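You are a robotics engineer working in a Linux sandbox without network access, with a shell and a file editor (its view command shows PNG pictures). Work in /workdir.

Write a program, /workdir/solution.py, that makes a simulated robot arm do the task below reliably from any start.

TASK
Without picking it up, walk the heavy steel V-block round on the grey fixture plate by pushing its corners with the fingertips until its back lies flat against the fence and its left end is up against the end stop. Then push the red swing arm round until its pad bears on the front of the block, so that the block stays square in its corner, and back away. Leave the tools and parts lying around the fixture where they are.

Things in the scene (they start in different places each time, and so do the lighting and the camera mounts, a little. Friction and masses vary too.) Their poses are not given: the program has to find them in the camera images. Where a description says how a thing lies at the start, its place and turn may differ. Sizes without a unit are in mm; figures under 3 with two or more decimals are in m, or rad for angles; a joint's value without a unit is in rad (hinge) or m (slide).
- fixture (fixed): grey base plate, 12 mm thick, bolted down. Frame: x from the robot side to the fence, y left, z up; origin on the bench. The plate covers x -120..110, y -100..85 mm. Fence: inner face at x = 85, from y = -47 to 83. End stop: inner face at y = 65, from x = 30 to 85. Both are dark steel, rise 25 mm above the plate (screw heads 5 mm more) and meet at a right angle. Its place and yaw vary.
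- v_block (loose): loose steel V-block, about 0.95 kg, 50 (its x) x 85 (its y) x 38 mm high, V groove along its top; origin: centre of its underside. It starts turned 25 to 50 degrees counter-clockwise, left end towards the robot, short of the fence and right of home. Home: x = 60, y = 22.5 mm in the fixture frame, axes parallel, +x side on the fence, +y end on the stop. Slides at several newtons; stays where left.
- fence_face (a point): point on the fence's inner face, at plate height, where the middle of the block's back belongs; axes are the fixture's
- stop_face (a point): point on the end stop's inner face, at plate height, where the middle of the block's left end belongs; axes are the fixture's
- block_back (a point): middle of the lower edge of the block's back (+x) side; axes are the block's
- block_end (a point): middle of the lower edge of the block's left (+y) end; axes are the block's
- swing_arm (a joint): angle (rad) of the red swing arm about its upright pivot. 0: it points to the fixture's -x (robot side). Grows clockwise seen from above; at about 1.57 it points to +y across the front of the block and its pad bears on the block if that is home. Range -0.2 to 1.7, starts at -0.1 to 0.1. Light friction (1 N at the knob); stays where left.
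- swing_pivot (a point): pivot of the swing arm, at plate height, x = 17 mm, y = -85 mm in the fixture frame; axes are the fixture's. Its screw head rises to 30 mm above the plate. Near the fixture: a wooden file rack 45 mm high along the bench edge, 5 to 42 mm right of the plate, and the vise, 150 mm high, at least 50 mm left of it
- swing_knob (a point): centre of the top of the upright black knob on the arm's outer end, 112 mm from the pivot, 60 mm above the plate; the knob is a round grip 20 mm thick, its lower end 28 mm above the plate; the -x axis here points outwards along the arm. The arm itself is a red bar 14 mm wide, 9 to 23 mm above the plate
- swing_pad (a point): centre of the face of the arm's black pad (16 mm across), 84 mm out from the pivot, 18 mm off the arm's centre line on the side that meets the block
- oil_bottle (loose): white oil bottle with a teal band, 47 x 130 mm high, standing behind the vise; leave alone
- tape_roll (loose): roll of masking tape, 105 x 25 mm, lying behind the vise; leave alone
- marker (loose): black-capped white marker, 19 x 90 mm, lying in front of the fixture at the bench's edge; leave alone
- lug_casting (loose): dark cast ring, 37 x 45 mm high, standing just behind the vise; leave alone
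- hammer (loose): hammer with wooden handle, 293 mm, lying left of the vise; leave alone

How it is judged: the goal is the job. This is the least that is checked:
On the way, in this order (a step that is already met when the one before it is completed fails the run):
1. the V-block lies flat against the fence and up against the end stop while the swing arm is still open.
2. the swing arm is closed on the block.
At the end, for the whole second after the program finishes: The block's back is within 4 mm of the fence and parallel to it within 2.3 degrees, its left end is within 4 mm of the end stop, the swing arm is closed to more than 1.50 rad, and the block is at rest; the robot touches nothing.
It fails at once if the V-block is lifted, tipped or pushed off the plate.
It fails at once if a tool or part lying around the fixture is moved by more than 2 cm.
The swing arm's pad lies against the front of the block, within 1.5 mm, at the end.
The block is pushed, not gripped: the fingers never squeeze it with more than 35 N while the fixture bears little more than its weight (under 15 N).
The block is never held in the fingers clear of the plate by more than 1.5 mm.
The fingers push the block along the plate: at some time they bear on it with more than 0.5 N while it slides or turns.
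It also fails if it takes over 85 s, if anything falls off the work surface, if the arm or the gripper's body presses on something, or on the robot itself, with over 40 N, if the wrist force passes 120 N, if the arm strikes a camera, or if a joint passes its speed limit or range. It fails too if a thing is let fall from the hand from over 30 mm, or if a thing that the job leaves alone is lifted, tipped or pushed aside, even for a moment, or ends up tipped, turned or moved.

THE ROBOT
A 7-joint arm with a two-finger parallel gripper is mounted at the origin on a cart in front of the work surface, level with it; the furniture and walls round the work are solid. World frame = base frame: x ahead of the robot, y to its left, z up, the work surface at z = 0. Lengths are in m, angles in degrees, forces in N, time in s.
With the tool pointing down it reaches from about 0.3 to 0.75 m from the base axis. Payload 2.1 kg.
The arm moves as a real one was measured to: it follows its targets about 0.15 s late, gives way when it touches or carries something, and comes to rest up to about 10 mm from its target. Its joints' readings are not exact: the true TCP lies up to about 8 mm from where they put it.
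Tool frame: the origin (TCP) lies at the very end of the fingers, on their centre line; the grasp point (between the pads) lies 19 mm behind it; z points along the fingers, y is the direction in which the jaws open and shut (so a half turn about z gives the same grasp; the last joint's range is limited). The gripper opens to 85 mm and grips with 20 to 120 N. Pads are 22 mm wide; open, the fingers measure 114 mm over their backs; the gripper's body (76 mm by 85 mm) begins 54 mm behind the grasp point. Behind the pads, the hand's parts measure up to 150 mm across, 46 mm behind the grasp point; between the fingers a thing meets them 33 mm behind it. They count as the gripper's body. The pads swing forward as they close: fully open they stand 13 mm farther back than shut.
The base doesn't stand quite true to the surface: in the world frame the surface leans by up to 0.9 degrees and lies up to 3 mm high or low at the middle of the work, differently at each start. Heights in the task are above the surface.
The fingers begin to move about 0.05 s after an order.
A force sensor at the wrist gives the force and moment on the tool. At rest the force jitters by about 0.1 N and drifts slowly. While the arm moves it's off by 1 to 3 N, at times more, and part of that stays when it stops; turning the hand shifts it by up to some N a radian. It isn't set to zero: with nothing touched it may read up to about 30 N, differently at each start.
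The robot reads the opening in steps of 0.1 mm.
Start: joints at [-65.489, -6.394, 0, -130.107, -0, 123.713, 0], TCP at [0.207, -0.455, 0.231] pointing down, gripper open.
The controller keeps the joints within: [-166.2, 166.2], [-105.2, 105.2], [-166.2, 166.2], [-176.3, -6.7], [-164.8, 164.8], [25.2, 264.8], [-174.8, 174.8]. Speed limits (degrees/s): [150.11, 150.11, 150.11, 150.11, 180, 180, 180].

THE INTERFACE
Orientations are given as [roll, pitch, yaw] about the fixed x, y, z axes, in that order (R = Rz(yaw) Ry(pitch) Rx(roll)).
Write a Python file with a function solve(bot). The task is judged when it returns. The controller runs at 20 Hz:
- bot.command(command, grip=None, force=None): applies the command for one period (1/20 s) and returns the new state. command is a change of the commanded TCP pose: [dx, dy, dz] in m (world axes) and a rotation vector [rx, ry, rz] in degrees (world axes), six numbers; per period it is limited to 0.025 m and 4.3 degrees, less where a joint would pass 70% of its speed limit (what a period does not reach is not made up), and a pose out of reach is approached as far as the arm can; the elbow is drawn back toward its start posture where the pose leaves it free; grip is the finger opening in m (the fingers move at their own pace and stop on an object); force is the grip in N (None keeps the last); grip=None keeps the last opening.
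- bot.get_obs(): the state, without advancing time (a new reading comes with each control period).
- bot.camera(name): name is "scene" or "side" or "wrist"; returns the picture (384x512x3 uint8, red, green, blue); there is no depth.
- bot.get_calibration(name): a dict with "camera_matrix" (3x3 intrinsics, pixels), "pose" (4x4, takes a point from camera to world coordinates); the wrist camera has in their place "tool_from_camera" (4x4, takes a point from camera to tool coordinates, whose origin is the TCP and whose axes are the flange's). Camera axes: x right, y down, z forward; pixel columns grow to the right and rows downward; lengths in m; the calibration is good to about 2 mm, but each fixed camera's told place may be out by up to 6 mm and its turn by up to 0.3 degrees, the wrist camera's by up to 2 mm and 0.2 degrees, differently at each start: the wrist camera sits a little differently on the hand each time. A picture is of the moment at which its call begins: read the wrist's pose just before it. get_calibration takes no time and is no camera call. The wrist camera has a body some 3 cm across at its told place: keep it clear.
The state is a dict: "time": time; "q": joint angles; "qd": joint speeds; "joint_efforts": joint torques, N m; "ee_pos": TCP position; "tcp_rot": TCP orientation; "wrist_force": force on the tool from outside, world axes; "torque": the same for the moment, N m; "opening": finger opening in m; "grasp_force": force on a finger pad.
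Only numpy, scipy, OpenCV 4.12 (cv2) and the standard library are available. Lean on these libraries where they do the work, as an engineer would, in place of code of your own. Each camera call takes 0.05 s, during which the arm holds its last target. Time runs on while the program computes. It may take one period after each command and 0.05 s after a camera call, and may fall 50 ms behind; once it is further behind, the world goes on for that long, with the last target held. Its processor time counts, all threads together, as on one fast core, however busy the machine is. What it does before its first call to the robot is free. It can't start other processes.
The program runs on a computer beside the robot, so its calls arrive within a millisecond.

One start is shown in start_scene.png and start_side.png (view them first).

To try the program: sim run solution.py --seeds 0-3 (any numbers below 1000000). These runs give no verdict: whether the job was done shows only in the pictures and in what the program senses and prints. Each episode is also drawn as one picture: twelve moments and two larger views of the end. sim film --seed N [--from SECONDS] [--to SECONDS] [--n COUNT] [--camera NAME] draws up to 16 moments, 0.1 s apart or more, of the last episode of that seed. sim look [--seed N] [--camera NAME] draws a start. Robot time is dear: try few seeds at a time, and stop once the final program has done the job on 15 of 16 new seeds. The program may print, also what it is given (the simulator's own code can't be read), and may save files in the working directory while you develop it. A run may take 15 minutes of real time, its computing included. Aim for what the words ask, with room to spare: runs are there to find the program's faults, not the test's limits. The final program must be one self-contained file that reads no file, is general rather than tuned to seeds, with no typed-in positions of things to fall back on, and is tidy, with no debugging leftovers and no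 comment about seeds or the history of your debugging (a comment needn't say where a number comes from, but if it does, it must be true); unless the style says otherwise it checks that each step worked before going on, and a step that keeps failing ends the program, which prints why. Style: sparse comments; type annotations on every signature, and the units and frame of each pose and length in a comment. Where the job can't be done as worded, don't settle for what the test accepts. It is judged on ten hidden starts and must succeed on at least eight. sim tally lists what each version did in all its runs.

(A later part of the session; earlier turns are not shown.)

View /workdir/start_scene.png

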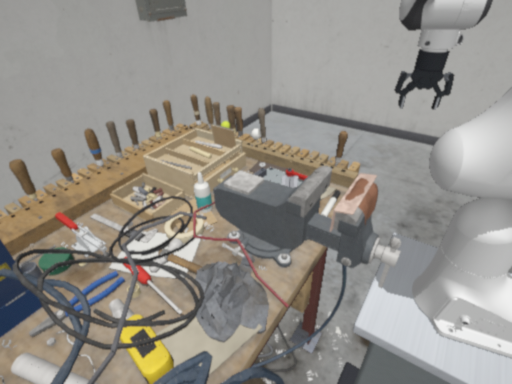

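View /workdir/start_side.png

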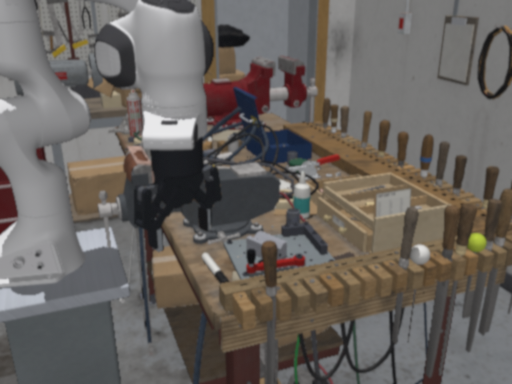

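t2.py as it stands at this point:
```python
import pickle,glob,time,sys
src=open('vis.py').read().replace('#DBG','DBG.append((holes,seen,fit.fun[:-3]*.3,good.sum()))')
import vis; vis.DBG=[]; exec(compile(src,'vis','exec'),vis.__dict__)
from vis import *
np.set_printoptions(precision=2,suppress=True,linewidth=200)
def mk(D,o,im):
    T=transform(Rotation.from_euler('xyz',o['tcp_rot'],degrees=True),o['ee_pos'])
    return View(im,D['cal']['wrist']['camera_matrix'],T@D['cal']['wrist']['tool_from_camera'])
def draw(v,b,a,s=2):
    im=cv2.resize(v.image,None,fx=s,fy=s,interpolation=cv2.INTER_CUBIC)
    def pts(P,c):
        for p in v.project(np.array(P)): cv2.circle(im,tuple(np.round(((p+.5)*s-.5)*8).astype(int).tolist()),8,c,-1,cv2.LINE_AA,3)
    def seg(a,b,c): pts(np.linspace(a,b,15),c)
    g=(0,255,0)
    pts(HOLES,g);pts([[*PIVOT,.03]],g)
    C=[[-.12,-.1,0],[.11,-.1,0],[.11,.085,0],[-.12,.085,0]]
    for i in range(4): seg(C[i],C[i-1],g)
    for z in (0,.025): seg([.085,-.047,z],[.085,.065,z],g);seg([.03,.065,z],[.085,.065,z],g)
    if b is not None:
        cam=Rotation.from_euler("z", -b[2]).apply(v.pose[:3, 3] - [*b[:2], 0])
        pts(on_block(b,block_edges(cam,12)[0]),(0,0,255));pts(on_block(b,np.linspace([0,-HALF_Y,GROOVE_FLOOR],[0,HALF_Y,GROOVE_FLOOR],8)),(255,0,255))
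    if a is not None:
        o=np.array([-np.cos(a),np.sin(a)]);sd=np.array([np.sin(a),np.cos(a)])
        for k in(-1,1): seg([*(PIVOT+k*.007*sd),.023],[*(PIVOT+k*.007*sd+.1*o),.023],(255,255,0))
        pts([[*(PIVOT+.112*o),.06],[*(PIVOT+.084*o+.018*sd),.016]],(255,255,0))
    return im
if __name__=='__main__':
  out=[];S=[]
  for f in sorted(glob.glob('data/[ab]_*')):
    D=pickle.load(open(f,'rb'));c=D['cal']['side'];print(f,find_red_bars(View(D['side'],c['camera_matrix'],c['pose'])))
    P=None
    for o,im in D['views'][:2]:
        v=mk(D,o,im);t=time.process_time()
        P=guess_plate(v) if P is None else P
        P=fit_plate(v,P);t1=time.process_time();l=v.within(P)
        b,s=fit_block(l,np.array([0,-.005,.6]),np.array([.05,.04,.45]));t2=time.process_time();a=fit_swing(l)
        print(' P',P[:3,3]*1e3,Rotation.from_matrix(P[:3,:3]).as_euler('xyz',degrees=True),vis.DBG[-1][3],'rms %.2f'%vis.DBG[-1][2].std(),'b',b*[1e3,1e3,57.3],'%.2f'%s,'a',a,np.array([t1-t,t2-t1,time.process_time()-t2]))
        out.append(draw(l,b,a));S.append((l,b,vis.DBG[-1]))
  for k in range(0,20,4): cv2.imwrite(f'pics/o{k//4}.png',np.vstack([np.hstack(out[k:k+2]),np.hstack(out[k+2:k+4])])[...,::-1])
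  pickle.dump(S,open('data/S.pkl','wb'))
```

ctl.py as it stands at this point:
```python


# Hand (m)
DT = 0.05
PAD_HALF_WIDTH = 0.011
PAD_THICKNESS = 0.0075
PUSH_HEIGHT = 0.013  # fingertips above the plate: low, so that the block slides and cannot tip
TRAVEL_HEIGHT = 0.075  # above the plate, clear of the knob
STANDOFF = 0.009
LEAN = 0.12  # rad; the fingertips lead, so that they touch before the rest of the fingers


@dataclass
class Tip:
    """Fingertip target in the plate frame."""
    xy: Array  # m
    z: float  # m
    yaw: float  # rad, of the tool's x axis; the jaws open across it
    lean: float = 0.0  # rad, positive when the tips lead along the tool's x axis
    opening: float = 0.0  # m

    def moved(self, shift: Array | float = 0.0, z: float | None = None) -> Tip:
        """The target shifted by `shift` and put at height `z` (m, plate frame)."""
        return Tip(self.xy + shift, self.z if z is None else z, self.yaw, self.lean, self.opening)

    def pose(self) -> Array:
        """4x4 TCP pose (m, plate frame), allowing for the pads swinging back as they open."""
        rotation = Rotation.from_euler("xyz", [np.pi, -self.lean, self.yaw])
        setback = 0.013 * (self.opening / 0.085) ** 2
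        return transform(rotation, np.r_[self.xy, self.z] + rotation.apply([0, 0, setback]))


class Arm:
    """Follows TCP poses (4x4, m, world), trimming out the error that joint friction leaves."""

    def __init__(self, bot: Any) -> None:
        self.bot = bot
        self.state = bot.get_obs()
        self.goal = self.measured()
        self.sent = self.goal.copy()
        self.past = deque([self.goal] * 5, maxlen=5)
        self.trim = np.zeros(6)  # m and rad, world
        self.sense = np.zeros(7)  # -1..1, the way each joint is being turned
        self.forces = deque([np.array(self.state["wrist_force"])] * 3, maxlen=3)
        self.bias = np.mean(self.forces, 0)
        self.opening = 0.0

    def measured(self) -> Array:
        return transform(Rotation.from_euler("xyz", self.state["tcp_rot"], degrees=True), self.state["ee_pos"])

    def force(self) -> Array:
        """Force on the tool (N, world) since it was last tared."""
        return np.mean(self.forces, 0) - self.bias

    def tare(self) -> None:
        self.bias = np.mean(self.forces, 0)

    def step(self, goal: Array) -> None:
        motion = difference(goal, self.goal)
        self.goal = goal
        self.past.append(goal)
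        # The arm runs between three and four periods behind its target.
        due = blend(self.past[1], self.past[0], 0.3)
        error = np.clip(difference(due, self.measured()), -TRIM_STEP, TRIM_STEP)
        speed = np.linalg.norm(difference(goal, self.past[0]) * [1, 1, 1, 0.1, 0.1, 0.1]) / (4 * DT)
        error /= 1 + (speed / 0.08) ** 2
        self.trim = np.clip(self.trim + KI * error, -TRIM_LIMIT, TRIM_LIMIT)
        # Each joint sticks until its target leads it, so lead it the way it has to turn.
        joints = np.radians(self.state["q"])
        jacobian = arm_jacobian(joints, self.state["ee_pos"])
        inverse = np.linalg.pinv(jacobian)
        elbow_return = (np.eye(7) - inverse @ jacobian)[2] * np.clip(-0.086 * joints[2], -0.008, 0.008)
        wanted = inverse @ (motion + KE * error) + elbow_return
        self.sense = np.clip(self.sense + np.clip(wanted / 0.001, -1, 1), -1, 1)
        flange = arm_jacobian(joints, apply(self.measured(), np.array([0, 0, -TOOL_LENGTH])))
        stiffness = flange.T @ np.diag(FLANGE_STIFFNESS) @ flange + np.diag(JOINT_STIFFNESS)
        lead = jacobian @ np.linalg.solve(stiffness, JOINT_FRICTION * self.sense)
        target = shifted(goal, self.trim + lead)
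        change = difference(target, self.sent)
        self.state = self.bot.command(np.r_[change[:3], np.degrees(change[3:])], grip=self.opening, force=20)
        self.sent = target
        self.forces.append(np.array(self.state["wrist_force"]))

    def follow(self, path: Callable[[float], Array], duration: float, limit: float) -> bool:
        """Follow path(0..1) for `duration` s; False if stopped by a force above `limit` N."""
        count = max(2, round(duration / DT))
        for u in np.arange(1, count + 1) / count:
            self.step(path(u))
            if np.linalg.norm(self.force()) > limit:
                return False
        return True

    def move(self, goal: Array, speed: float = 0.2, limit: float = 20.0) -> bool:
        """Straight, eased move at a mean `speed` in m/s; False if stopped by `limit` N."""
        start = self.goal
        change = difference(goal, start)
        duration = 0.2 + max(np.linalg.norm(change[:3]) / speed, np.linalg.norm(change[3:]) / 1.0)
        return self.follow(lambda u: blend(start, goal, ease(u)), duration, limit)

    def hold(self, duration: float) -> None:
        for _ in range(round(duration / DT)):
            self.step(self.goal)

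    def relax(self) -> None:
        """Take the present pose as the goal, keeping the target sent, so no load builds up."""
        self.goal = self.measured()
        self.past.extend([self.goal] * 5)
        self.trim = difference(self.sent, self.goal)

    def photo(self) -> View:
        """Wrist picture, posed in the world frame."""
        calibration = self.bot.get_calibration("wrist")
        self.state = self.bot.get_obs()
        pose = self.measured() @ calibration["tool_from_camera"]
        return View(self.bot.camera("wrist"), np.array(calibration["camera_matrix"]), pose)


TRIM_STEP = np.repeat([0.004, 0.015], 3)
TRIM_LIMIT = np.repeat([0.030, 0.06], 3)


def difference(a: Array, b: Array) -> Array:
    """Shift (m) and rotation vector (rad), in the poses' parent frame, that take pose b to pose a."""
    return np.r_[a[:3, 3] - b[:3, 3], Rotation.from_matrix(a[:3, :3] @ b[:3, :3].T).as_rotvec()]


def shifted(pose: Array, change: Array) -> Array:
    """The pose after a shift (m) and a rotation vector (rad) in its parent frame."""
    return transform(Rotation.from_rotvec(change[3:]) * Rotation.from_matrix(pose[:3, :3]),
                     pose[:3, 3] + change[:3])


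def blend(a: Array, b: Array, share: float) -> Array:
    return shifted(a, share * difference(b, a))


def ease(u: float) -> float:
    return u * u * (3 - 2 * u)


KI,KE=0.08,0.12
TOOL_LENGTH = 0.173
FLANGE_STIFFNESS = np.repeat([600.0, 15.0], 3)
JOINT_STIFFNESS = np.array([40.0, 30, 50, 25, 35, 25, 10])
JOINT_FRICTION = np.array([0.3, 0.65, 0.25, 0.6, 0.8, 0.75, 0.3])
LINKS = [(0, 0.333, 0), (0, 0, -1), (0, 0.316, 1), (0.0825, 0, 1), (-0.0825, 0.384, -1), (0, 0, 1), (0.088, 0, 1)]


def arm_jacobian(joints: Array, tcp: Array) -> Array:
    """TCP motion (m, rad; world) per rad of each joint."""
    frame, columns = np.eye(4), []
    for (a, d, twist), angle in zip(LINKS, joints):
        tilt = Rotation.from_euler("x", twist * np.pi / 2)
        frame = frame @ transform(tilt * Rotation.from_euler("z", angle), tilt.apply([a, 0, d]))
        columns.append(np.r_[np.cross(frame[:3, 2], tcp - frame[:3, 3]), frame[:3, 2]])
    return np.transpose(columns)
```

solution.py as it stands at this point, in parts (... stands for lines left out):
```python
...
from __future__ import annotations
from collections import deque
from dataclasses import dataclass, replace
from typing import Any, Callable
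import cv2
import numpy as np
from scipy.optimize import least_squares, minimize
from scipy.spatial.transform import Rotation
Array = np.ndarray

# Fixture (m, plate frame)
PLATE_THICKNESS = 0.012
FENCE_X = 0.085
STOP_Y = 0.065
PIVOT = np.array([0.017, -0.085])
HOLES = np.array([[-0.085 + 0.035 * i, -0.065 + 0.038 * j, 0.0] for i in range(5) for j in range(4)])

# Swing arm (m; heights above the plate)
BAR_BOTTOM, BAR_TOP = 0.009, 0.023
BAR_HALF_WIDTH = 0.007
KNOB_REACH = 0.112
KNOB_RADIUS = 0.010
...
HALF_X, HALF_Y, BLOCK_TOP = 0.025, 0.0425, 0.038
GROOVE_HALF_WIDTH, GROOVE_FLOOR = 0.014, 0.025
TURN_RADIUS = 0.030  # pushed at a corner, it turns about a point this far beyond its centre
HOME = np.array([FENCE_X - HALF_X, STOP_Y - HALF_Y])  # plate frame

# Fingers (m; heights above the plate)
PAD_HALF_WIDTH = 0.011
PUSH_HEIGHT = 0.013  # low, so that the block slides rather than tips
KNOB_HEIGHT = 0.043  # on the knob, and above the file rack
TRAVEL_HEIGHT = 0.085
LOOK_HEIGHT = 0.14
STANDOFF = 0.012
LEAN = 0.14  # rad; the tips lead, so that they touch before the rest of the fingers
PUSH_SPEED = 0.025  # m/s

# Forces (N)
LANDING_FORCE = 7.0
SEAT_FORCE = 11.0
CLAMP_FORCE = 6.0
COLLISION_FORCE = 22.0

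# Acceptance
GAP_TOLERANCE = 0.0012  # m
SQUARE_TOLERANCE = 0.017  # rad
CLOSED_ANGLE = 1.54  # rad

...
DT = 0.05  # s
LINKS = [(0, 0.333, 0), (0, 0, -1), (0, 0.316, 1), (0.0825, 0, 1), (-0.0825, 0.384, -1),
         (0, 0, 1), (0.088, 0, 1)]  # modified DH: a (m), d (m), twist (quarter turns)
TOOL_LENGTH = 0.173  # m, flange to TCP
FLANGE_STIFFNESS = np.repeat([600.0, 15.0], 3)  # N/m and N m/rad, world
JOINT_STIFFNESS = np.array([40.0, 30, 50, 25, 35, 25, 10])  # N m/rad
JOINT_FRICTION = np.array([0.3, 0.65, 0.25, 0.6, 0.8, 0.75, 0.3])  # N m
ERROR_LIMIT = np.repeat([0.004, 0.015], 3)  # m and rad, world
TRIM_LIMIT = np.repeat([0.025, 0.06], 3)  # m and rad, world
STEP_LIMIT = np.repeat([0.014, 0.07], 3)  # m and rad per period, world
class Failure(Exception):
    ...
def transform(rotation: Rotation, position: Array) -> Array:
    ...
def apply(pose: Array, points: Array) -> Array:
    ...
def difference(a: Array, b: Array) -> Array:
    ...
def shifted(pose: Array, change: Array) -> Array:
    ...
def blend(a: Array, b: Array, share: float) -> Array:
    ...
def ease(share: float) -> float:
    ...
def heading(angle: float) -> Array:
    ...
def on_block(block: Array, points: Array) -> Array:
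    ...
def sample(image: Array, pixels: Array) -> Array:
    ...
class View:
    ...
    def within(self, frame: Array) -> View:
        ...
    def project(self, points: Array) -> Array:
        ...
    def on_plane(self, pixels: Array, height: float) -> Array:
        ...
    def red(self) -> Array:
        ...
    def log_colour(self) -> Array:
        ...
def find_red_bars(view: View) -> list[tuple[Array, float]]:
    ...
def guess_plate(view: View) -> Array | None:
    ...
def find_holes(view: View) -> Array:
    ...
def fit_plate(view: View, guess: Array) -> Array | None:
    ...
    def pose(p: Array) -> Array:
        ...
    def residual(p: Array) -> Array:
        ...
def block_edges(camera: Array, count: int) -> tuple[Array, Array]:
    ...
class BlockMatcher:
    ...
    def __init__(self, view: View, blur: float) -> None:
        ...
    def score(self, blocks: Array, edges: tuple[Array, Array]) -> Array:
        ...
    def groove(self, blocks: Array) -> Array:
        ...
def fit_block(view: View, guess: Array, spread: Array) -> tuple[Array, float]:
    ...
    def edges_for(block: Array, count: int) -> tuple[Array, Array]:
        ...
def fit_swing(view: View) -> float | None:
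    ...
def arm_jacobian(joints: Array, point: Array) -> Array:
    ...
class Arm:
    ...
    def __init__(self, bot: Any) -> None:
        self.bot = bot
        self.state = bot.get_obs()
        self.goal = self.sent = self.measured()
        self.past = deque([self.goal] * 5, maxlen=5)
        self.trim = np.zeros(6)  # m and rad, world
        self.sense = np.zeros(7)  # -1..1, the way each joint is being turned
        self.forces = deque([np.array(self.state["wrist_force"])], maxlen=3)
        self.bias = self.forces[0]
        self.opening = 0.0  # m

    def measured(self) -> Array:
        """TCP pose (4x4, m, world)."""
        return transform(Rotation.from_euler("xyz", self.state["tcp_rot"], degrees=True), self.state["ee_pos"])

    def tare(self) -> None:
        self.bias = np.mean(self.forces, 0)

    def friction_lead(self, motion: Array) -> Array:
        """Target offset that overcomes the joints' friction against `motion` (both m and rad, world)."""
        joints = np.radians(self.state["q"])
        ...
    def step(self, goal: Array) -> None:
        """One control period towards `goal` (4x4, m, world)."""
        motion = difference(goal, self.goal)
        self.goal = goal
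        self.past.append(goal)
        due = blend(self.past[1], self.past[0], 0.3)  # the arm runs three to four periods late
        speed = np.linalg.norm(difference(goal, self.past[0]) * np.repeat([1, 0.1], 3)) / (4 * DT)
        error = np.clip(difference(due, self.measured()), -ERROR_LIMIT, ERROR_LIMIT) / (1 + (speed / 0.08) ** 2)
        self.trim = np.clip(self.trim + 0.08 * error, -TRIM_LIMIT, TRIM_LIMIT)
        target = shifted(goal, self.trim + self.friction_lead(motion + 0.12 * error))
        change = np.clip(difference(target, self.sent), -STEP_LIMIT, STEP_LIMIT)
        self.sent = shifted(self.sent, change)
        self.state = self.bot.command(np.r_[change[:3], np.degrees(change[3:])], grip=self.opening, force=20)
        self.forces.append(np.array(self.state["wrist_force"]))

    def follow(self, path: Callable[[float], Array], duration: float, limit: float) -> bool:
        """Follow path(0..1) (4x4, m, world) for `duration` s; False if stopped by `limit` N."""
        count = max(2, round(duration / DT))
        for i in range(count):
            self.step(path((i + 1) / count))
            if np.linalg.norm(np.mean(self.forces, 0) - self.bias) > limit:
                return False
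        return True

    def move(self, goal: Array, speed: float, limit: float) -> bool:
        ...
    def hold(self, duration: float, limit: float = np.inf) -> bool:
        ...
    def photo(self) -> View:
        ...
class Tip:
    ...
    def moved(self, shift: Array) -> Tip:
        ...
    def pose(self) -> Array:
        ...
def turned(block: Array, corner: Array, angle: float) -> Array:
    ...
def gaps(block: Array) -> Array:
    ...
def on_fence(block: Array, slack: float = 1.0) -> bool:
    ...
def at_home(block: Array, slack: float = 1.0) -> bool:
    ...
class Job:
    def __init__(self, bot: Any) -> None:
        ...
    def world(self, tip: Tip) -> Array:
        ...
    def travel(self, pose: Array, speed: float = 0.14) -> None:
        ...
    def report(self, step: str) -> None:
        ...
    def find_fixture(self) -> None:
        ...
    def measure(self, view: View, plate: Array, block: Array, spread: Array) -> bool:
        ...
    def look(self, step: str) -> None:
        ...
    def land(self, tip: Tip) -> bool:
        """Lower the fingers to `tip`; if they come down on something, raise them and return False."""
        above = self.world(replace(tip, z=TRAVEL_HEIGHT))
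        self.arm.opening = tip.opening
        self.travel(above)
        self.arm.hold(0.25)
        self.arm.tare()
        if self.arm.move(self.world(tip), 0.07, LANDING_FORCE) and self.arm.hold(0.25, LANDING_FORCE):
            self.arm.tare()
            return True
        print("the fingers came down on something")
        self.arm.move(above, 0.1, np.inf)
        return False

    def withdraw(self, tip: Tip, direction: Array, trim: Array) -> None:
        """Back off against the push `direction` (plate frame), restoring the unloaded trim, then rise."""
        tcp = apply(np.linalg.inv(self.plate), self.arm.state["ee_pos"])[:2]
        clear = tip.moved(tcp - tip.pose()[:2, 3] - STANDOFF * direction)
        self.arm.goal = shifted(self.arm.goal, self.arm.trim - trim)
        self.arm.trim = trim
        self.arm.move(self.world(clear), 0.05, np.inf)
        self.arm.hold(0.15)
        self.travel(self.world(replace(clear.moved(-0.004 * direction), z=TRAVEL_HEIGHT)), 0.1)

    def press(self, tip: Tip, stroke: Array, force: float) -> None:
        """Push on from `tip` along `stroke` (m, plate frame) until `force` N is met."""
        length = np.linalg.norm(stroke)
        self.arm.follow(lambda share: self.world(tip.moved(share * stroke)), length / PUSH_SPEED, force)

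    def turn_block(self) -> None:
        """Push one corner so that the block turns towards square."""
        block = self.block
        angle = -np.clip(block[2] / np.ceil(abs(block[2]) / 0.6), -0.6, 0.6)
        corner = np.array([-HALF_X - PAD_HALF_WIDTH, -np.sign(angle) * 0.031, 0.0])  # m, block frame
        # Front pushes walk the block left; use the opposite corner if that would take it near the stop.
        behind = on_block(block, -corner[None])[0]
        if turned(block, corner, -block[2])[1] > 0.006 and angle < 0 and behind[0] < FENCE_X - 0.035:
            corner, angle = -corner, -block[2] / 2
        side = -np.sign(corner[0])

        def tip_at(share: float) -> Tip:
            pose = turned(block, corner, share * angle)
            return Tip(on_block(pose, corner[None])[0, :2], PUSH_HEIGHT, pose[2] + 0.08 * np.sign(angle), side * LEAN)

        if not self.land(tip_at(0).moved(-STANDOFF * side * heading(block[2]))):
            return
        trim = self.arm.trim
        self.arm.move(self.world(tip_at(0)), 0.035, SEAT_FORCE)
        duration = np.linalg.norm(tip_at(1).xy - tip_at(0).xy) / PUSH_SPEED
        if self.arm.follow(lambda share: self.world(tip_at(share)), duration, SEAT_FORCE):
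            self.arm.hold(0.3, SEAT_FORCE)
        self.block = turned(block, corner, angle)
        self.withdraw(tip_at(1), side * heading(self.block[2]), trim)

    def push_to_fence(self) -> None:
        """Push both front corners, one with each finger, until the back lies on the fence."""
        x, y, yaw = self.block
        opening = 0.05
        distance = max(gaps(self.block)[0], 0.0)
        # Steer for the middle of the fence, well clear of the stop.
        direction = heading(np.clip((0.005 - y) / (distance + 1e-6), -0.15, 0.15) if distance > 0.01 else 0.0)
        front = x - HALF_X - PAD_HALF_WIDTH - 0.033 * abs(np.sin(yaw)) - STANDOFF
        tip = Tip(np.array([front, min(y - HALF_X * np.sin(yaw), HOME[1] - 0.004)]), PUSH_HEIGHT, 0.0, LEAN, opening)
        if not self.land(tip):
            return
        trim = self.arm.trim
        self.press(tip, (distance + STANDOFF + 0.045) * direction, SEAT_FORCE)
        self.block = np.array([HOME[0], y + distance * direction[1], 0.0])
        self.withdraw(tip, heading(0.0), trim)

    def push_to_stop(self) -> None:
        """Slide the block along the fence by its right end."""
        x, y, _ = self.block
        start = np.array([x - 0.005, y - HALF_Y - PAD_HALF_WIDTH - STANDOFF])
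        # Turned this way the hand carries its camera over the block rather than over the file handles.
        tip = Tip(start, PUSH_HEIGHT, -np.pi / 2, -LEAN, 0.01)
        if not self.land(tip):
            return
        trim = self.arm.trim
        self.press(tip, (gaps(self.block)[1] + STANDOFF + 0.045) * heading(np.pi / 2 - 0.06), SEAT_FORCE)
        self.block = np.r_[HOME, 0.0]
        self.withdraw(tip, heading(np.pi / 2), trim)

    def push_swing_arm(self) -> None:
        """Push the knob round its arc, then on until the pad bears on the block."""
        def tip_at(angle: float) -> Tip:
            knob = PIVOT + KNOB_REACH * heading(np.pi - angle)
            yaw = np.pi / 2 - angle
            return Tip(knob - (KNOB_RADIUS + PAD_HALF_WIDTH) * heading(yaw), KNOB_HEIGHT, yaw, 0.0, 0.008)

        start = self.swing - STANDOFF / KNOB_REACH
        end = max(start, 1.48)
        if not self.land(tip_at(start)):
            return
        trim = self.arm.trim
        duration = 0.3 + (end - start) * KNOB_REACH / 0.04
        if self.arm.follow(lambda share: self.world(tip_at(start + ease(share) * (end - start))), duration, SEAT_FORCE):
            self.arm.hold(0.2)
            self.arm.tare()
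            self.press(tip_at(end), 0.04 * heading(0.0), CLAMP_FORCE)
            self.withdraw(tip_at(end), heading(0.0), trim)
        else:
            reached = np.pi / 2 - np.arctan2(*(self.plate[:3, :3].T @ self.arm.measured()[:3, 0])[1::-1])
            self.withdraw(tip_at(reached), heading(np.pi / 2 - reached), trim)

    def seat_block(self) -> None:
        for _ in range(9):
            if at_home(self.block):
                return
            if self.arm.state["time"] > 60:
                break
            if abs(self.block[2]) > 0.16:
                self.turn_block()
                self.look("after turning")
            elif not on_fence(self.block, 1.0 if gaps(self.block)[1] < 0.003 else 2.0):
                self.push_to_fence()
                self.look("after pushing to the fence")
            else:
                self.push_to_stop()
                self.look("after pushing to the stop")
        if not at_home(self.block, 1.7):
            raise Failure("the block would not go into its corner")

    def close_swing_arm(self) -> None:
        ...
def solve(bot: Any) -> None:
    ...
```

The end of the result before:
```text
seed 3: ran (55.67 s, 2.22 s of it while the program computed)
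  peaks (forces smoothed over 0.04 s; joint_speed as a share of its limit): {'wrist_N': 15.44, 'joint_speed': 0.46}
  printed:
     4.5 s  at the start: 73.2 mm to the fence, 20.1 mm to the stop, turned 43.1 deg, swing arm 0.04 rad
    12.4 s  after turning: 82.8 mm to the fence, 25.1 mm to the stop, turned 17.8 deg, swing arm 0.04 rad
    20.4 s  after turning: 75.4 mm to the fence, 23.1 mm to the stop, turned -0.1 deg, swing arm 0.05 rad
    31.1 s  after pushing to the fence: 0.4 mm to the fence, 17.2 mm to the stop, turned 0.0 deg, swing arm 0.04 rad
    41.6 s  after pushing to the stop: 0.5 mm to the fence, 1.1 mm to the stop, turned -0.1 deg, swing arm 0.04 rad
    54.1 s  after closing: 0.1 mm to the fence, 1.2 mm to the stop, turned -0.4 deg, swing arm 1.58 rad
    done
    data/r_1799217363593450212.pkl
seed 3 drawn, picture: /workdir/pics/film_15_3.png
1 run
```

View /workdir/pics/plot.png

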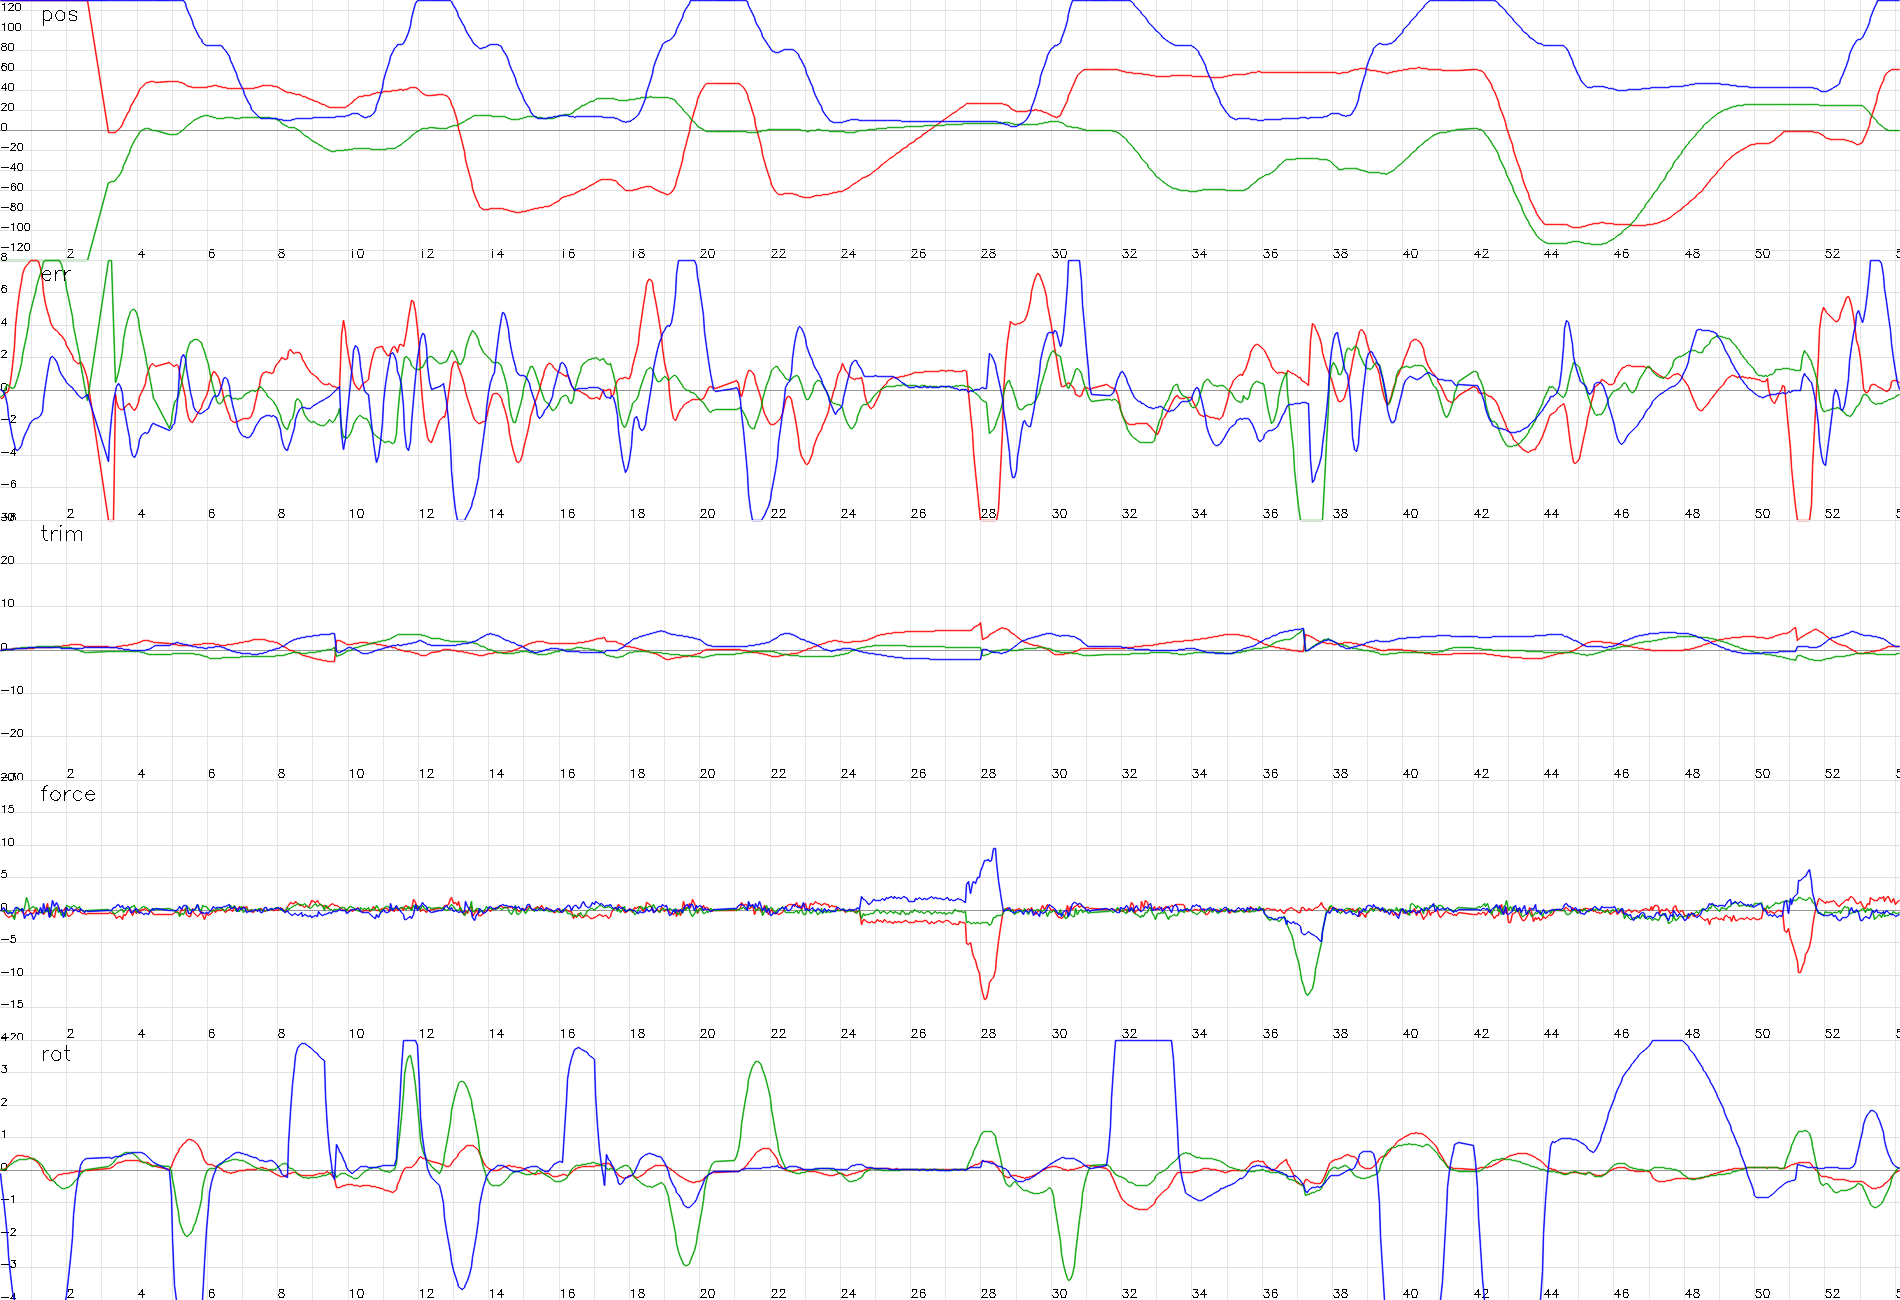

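```bash
cd /workdir; cat > show.py <<'E'
import pickle,glob,sys
import solution as vis
from solution import *
src=open('t2.py').read();exec(src[src.index('def mk'):src.index("if __name__")])
def chain(f):
    D=pickle.load(open(f,'rb'));P=None;out=[]
    for o,im in D['views']:
        v=mk(D,o,im);P=fit_plate(v,guess_plate(v) if P is None else P);l=v.within(P)
        b,s=fit_block(l,np.array([.01,0,.4]),np.array([.06,.04,.55]));out.append((l,b,s,fit_swing(l)))
    return out
if __name__=='__main__':
    out=chain(sys.argv[1] if len(sys.argv)>1 else sorted(glob.glob('data/r_*'))[-1])
    for l,b,s,a in out: print((b*[1e3,1e3,57.3]).round(1),round(s,2),a)
    ims=[]
    for l,b,s,a in out[-2:]:
        c=(l.project(np.array([[.05,.01,.02]]))[0]*5).astype(int)
        ims.append(np.hstack([x[c[1]-380:c[1]+300,c[0]-480:c[0]+480] for x in (cv2.resize(l.image,None,fx=5,fy=5,interpolation=cv2.INTER_CUBIC),draw(l,b,a,5))]))
    cv2.imwrite('pics/s.png',np.vstack(ims)[...,::-1])
E
python3 show.py; sim film --seed 3 --from 26 --to 53 --n 16 --camera side
```

View /workdir/pics/s.png

```text
[-13.5   2.8  42.9] 0.78 0.04500000000000031
[-13.2   2.3  43.1] 0.85 0.04400000000000031
[-22.8  -2.6  17.8] 0.82 0.04400000000000032
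[-15.4  -0.5  -0.1] 0.8 0.04600000000000032
[59.6  5.3  0. ] 0.84 0.04400000000000032
[59.5 21.5 -0.2] 0.86 0.041000000000000314
[59.8 21.3 -0.3] 0.85 1.5780000000000012
picture: /workdir/pics/part_0_3.png
```

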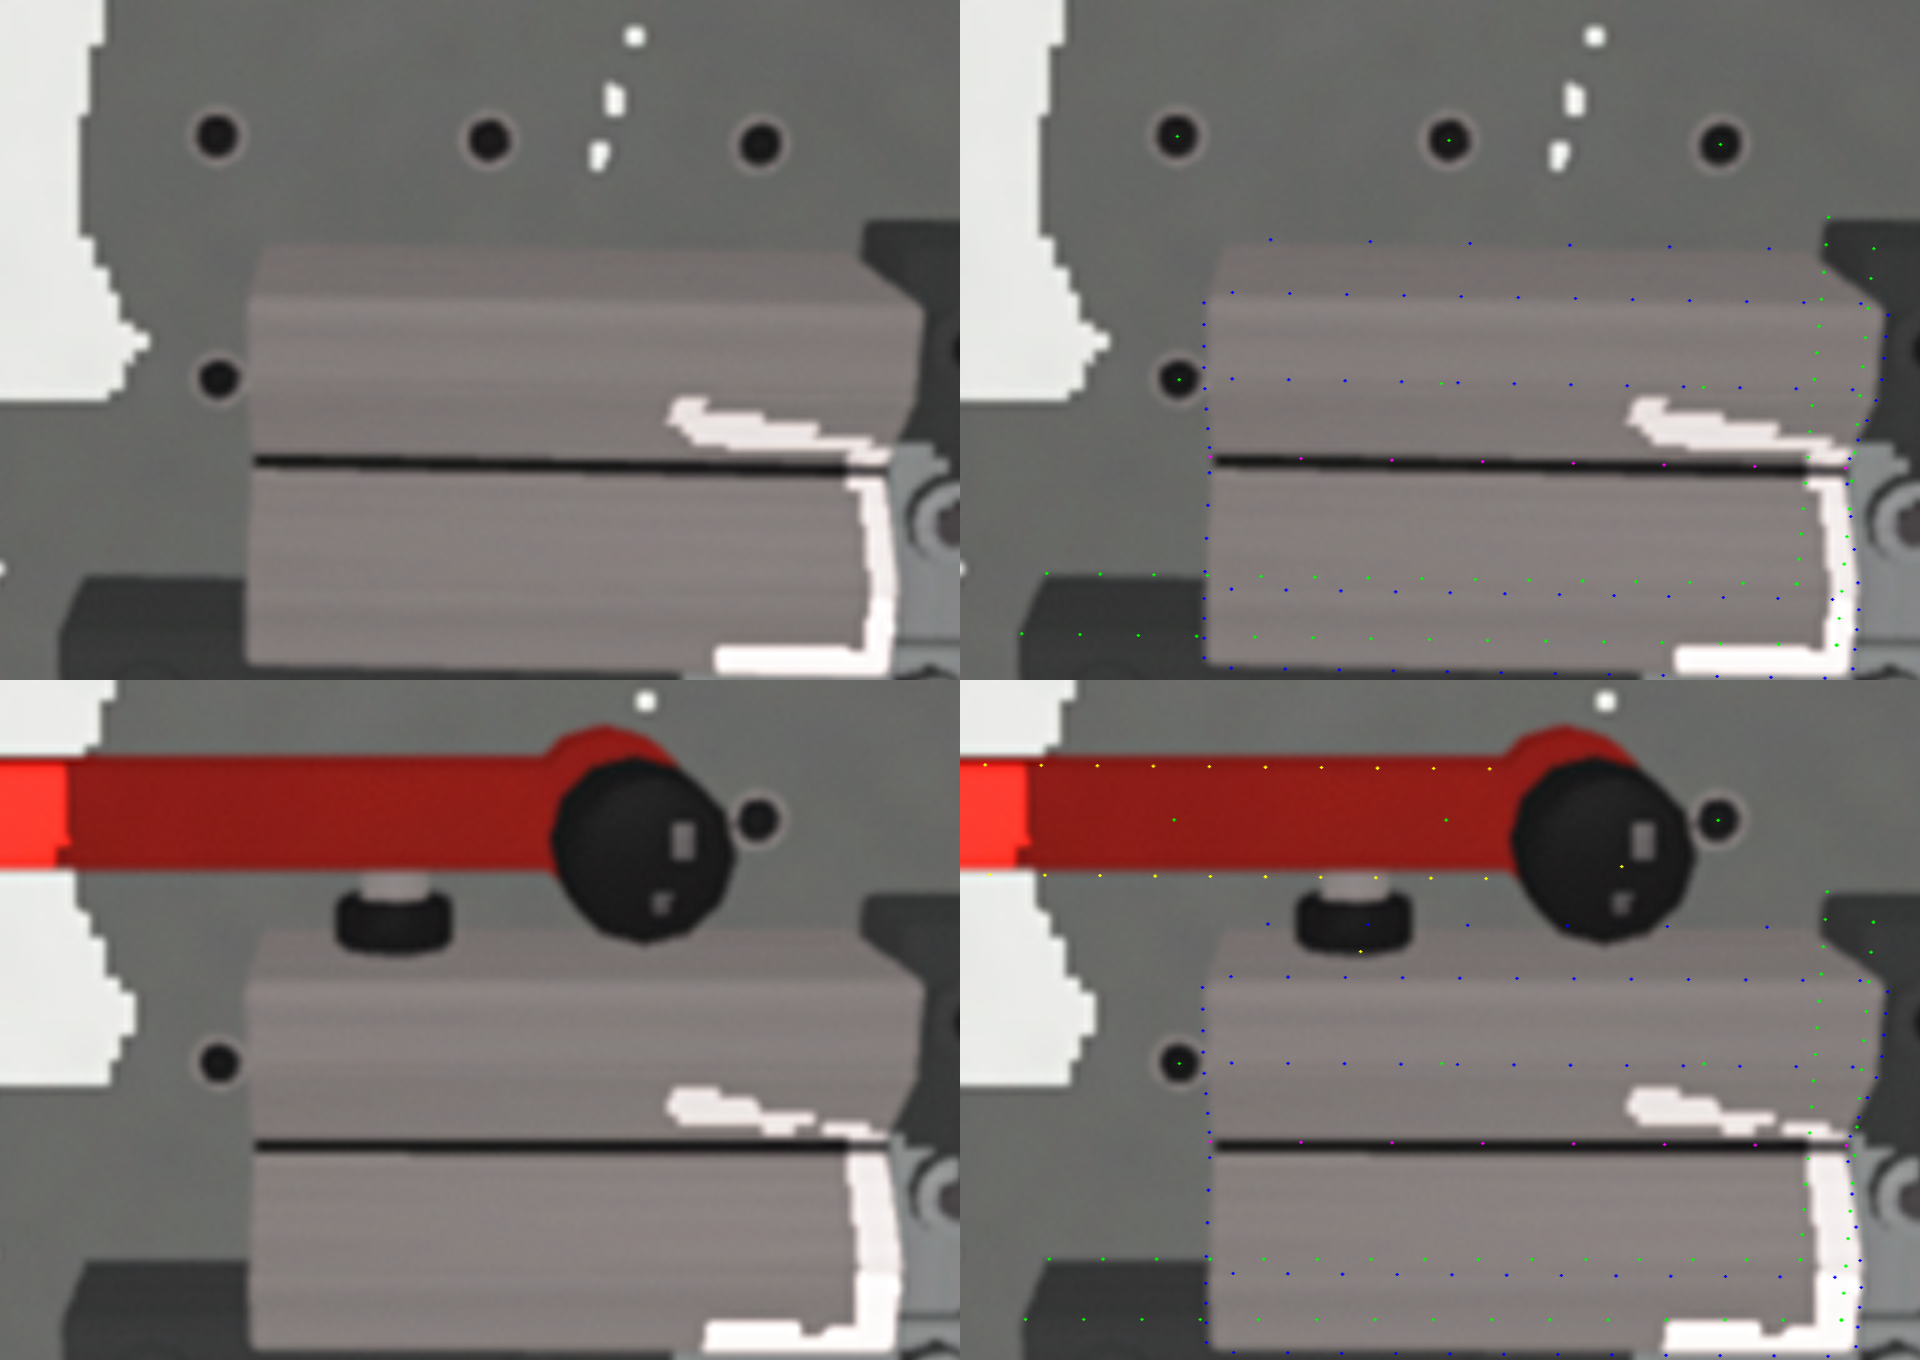

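```bash
cd /workdir; python3 - <<'E'
v=open('solution.py').read()
def rep(a,b):
    global v
    assert v.count(a)==1,a
    v=v.replace(a,b)
rep("-0.065 + 0.038 * j","-0.064 + 0.038 * j")
rep("PUSH_HEIGHT = 0.013","PUSH_HEIGHT = 0.015")
rep("SEAT_FORCE = 11.0\nCLAMP_FORCE = 6.0\n","JAM_FORCE = 13.0\nSEAT_FORCE = 5.5  # on top of the sliding force\n")
rep('''        self.opening = 0.0  # m

''','''        self.opening = 0.0  # m
        self.pushing = False

''')
rep('''    def tare(self)''','''    def force(self) -> Array:
        """Force on the tool (N, world) since the last tare."""
        return np.mean(self.forces, 0) - self.bias

    def tare(self)''')
rep('''        self.trim = np.clip(self.trim + 0.08 * error, -TRIM_LIMIT, TRIM_LIMIT)
''','''        force = self.force()
        load = np.linalg.norm(force[:2])
        if self.pushing and load > 2.5:
            # Height now follows the force, so that the pads bear down a little and never lift.
            error[2] = np.clip(0.004 * (force[2] - 0.25 * load), -0.012, 0.012)
        self.trim = np.clip(self.trim + 0.08 * error, -TRIM_LIMIT, TRIM_LIMIT)
''')
rep("np.linalg.norm(np.mean(self.forces, 0) - self.bias) > limit","np.linalg.norm(self.force()) > limit")
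rep('''            self.arm.tare()
            return True
''','''            self.arm.tare()
            self.arm.pushing = True
            return True
''')
rep('''        self.arm.hold(0.15)
''','''        self.arm.hold(0.15)
        self.arm.pushing = False
''')
a=v.index("    def press(");b=v.index("    def turn_block")
v=v[:a]+'''    def press(self, tip: Tip, direction: Array, distance: float) -> None:
        """Push from `tip` along `direction` (plate frame) into a seat expected `distance` m away."""
        def slide(start: float, end: float, speed: float, limit: float) -> bool:
            return self.arm.follow(lambda share: self.world(tip.moved((start + share * (end - start)) * direction)),
                                   (end - start) / speed, limit)

        near = distance - 0.003
        if slide(0.0, near, PUSH_SPEED, JAM_FORCE):
            slide(near, near + 0.035, 0.7 * PUSH_SPEED, np.linalg.norm(self.arm.force()) + SEAT_FORCE)

'''+v[b:]
rep("0.035, SEAT_FORCE)","0.035, JAM_FORCE)")
rep("duration, SEAT_FORCE):\n            self.arm.hold(0.3, SEAT_FORCE)","duration, JAM_FORCE):\n            self.arm.hold(0.3, JAM_FORCE)")
rep("self.press(tip, (distance + STANDOFF + 0.045) * direction, SEAT_FORCE)","self.press(tip, direction, (HOME[0] - HALF_X - PAD_HALF_WIDTH - front) / direction[0])")
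rep("self.press(tip, (gaps(self.block)[1] + STANDOFF + 0.045) * heading(np.pi / 2 - 0.06), SEAT_FORCE)","self.press(tip, heading(np.pi / 2 - 0.06), gaps(self.block)[1] + STANDOFF)")
a=v.index("        if self.arm.follow(lambda share: self.world(tip_at(start");b=v.index("    def seat_block")
v=v[:a]+'''        if self.arm.follow(lambda share: self.world(tip_at(start + ease(share) * (end - start))), duration, JAM_FORCE):
            self.press(tip_at(end), heading(0.0), (np.pi / 2 - end) * KNOB_REACH)
        tool_x = self.plate[:3, :3].T @ self.arm.measured()[:3, 0]
        yaw = float(np.arctan2(tool_x[1], tool_x[0]))
        self.withdraw(tip_at(np.pi / 2 - yaw), heading(yaw), trim)

'''+v[b:]
open('solution.py','w').write(v)
E
cat > stats.py <<'E'
import pickle,glob,sys,numpy as np
from scipy.spatial.transform import Rotation as R
for f in sorted(glob.glob('data/r_*'))[-int(sys.argv[1]):]:
    L=pickle.load(open(f,'rb'))['log'];L=[l for l in L if l['plate'][0,3]>0]
    P=np.array([(l['ee_pos']-l['plate'][:3,3])@l['plate'][:3,:3]*1e3 for l in L]);F=np.array([l['wrist_force']-l['bias'] for l in L])
    F=(F+np.roll(F,1,0))/2
    low=P[:,2]<55;e=np.flatnonzero(np.diff(low.astype(int))).reshape(-1,2)
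    print(f[-12:],' | '.join('z%.0f Fh%.1f Fz%.1f..%.1f'%(P[a:b,2].min(),np.hypot(*F[a:b,:2].T).max(),F[a:b,2].min(),F[a:b,2].max()) for a,b in e))
E
cat solution.py rec.py > dev.py; sim run dev.py --seeds 5-7; python3 stats.py 3; python3 plot.py
```

View /workdir/pics/plot.png

```text
seed 5: ran (54.58 s, 1.07 s of it while the program computed)
  peaks (forces smoothed over 0.04 s; joint_speed as a share of its limit): {'wrist_N': 12.38, 'joint_speed': 0.48}
  printed:
     4.3 s  at the start: 73.9 mm to the fence, 27.4 mm to the stop, turned 48.6 deg, swing arm 0.04 rad
    12.7 s  after turning: 65.3 mm to the fence, 21.4 mm to the stop, turned 24.8 deg, swing arm 0.04 rad
    21.0 s  after turning: 55.1 mm to the fence, 19.2 mm to the stop, turned 0.3 deg, swing arm 0.04 rad
    30.5 s  after pushing to the fence: 0.1 mm to the fence, 17.5 mm to the stop, turned -0.0 deg, swing arm 0.04 rad
    40.7 s  after pushing to the stop: 0.2 mm to the fence, 0.3 mm to the stop, turned 0.1 deg, swing arm 0.04 rad
    53.1 s  after closing: 0.3 mm to the fence, 0.1 mm to the stop, turned 0.1 deg, swing arm 1.58 rad
    done
    data/r_1799217568066963195.pkl
seed 6: ran (53.4 s, 1.25 s of it while the program computed)
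  peaks (forces smoothed over 0.04 s; joint_speed as a share of its limit): {'wrist_N': 11.4, 'joint_speed': 0.44}
  printed:
     4.4 s  at the start: 65.6 mm to the fence, 26.5 mm to the stop, turned 33.3 deg, swing arm 0.03 rad
    13.1 s  after turning: 49.6 mm to the fence, 23.5 mm to the stop, turned -1.3 deg, swing arm 0.03 rad
    22.3 s  after pushing to the fence: 0.4 mm to the fence, 17.2 mm to the stop, turned -0.0 deg, swing arm 0.03 rad
    32.5 s  after pushing to the stop: 1.4 mm to the fence, -0.3 mm to the stop, turned 0.0 deg, swing arm 0.03 rad
    39.4 s  after pushing to the fence: 0.3 mm to the fence, -0.1 mm to the stop, turned 0.4 deg, swing arm 0.03 rad
    51.8 s  after closing: 0.1 mm to the fence, -0.1 mm to the stop, turned 0.2 deg, swing arm 1.58 rad
    done
    data/r_1799217568724400638.pkl
seed 7: ran (54.59 s, 1.04 s of it while the program computed)
  peaks (forces smoothed over 0.04 s; joint_speed as a share of its limit): {'wrist_N': 11.96, 'joint_speed': 0.47}
  printed:
     4.4 s  at the start: 75.8 mm to the fence, 39.1 mm to the stop, turned 47.4 deg, swing arm 0.08 rad
    12.7 s  after turning: 66.1 mm to the fence, 32.8 mm to the stop, turned 22.6 deg, swing arm 0.08 rad
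    20.8 s  after turning: 55.8 mm to the fence, 30.7 mm to the stop, turned -0.7 deg, swing arm 0.08 rad
    30.3 s  after pushing to the fence: 0.0 mm to the fence, 23.4 mm to the stop, turned -0.0 deg, swing arm 0.07 rad
    40.8 s  after pushing to the stop: 0.7 mm to the fence, 0.5 mm to the stop, turned 0.4 deg, swing arm 0.08 rad
    53.1 s  after closing: 0.2 mm to the fence, 0.6 mm to the stop, turned 0.4 deg, swing arm 1.58 rad
    done
    data/r_1799217569438953994.pkl
seed 5 drawn, picture: /workdir/pics/film_18_5.png
seed 6 drawn, picture: /workdir/pics/film_18_6.png
seed 7 drawn, picture: /workdir/pics/film_18_7.png
3 run
66963195.pkl z11 Fh2.1 Fz-0.8..2.2 | z10 Fh2.4 Fz-0.7..2.0 | z9 Fh11.2 Fz-1.1..5.3 | z10 Fh10.4 Fz-2.4..4.4 | z40 Fh11.8 Fz-2.0..4.6
24400638.pkl z10 Fh1.5 Fz-0.6..1.2 | z9 Fh10.7 Fz-0.6..4.5 | z13 Fh9.6 Fz-1.8..3.7 | z10 Fh7.6 Fz-0.7..5.3 | z40 Fh11.5 Fz-1.7..4.6
38953994.pkl z12 Fh1.9 Fz-1.0..1.5 | z10 Fh1.4 Fz-0.7..1.5 | z9 Fh11.6 Fz-1.6..6.0 | z10 Fh9.5 Fz-1.8..3.4 | z39 Fh10.8 Fz-1.9..4.6
```

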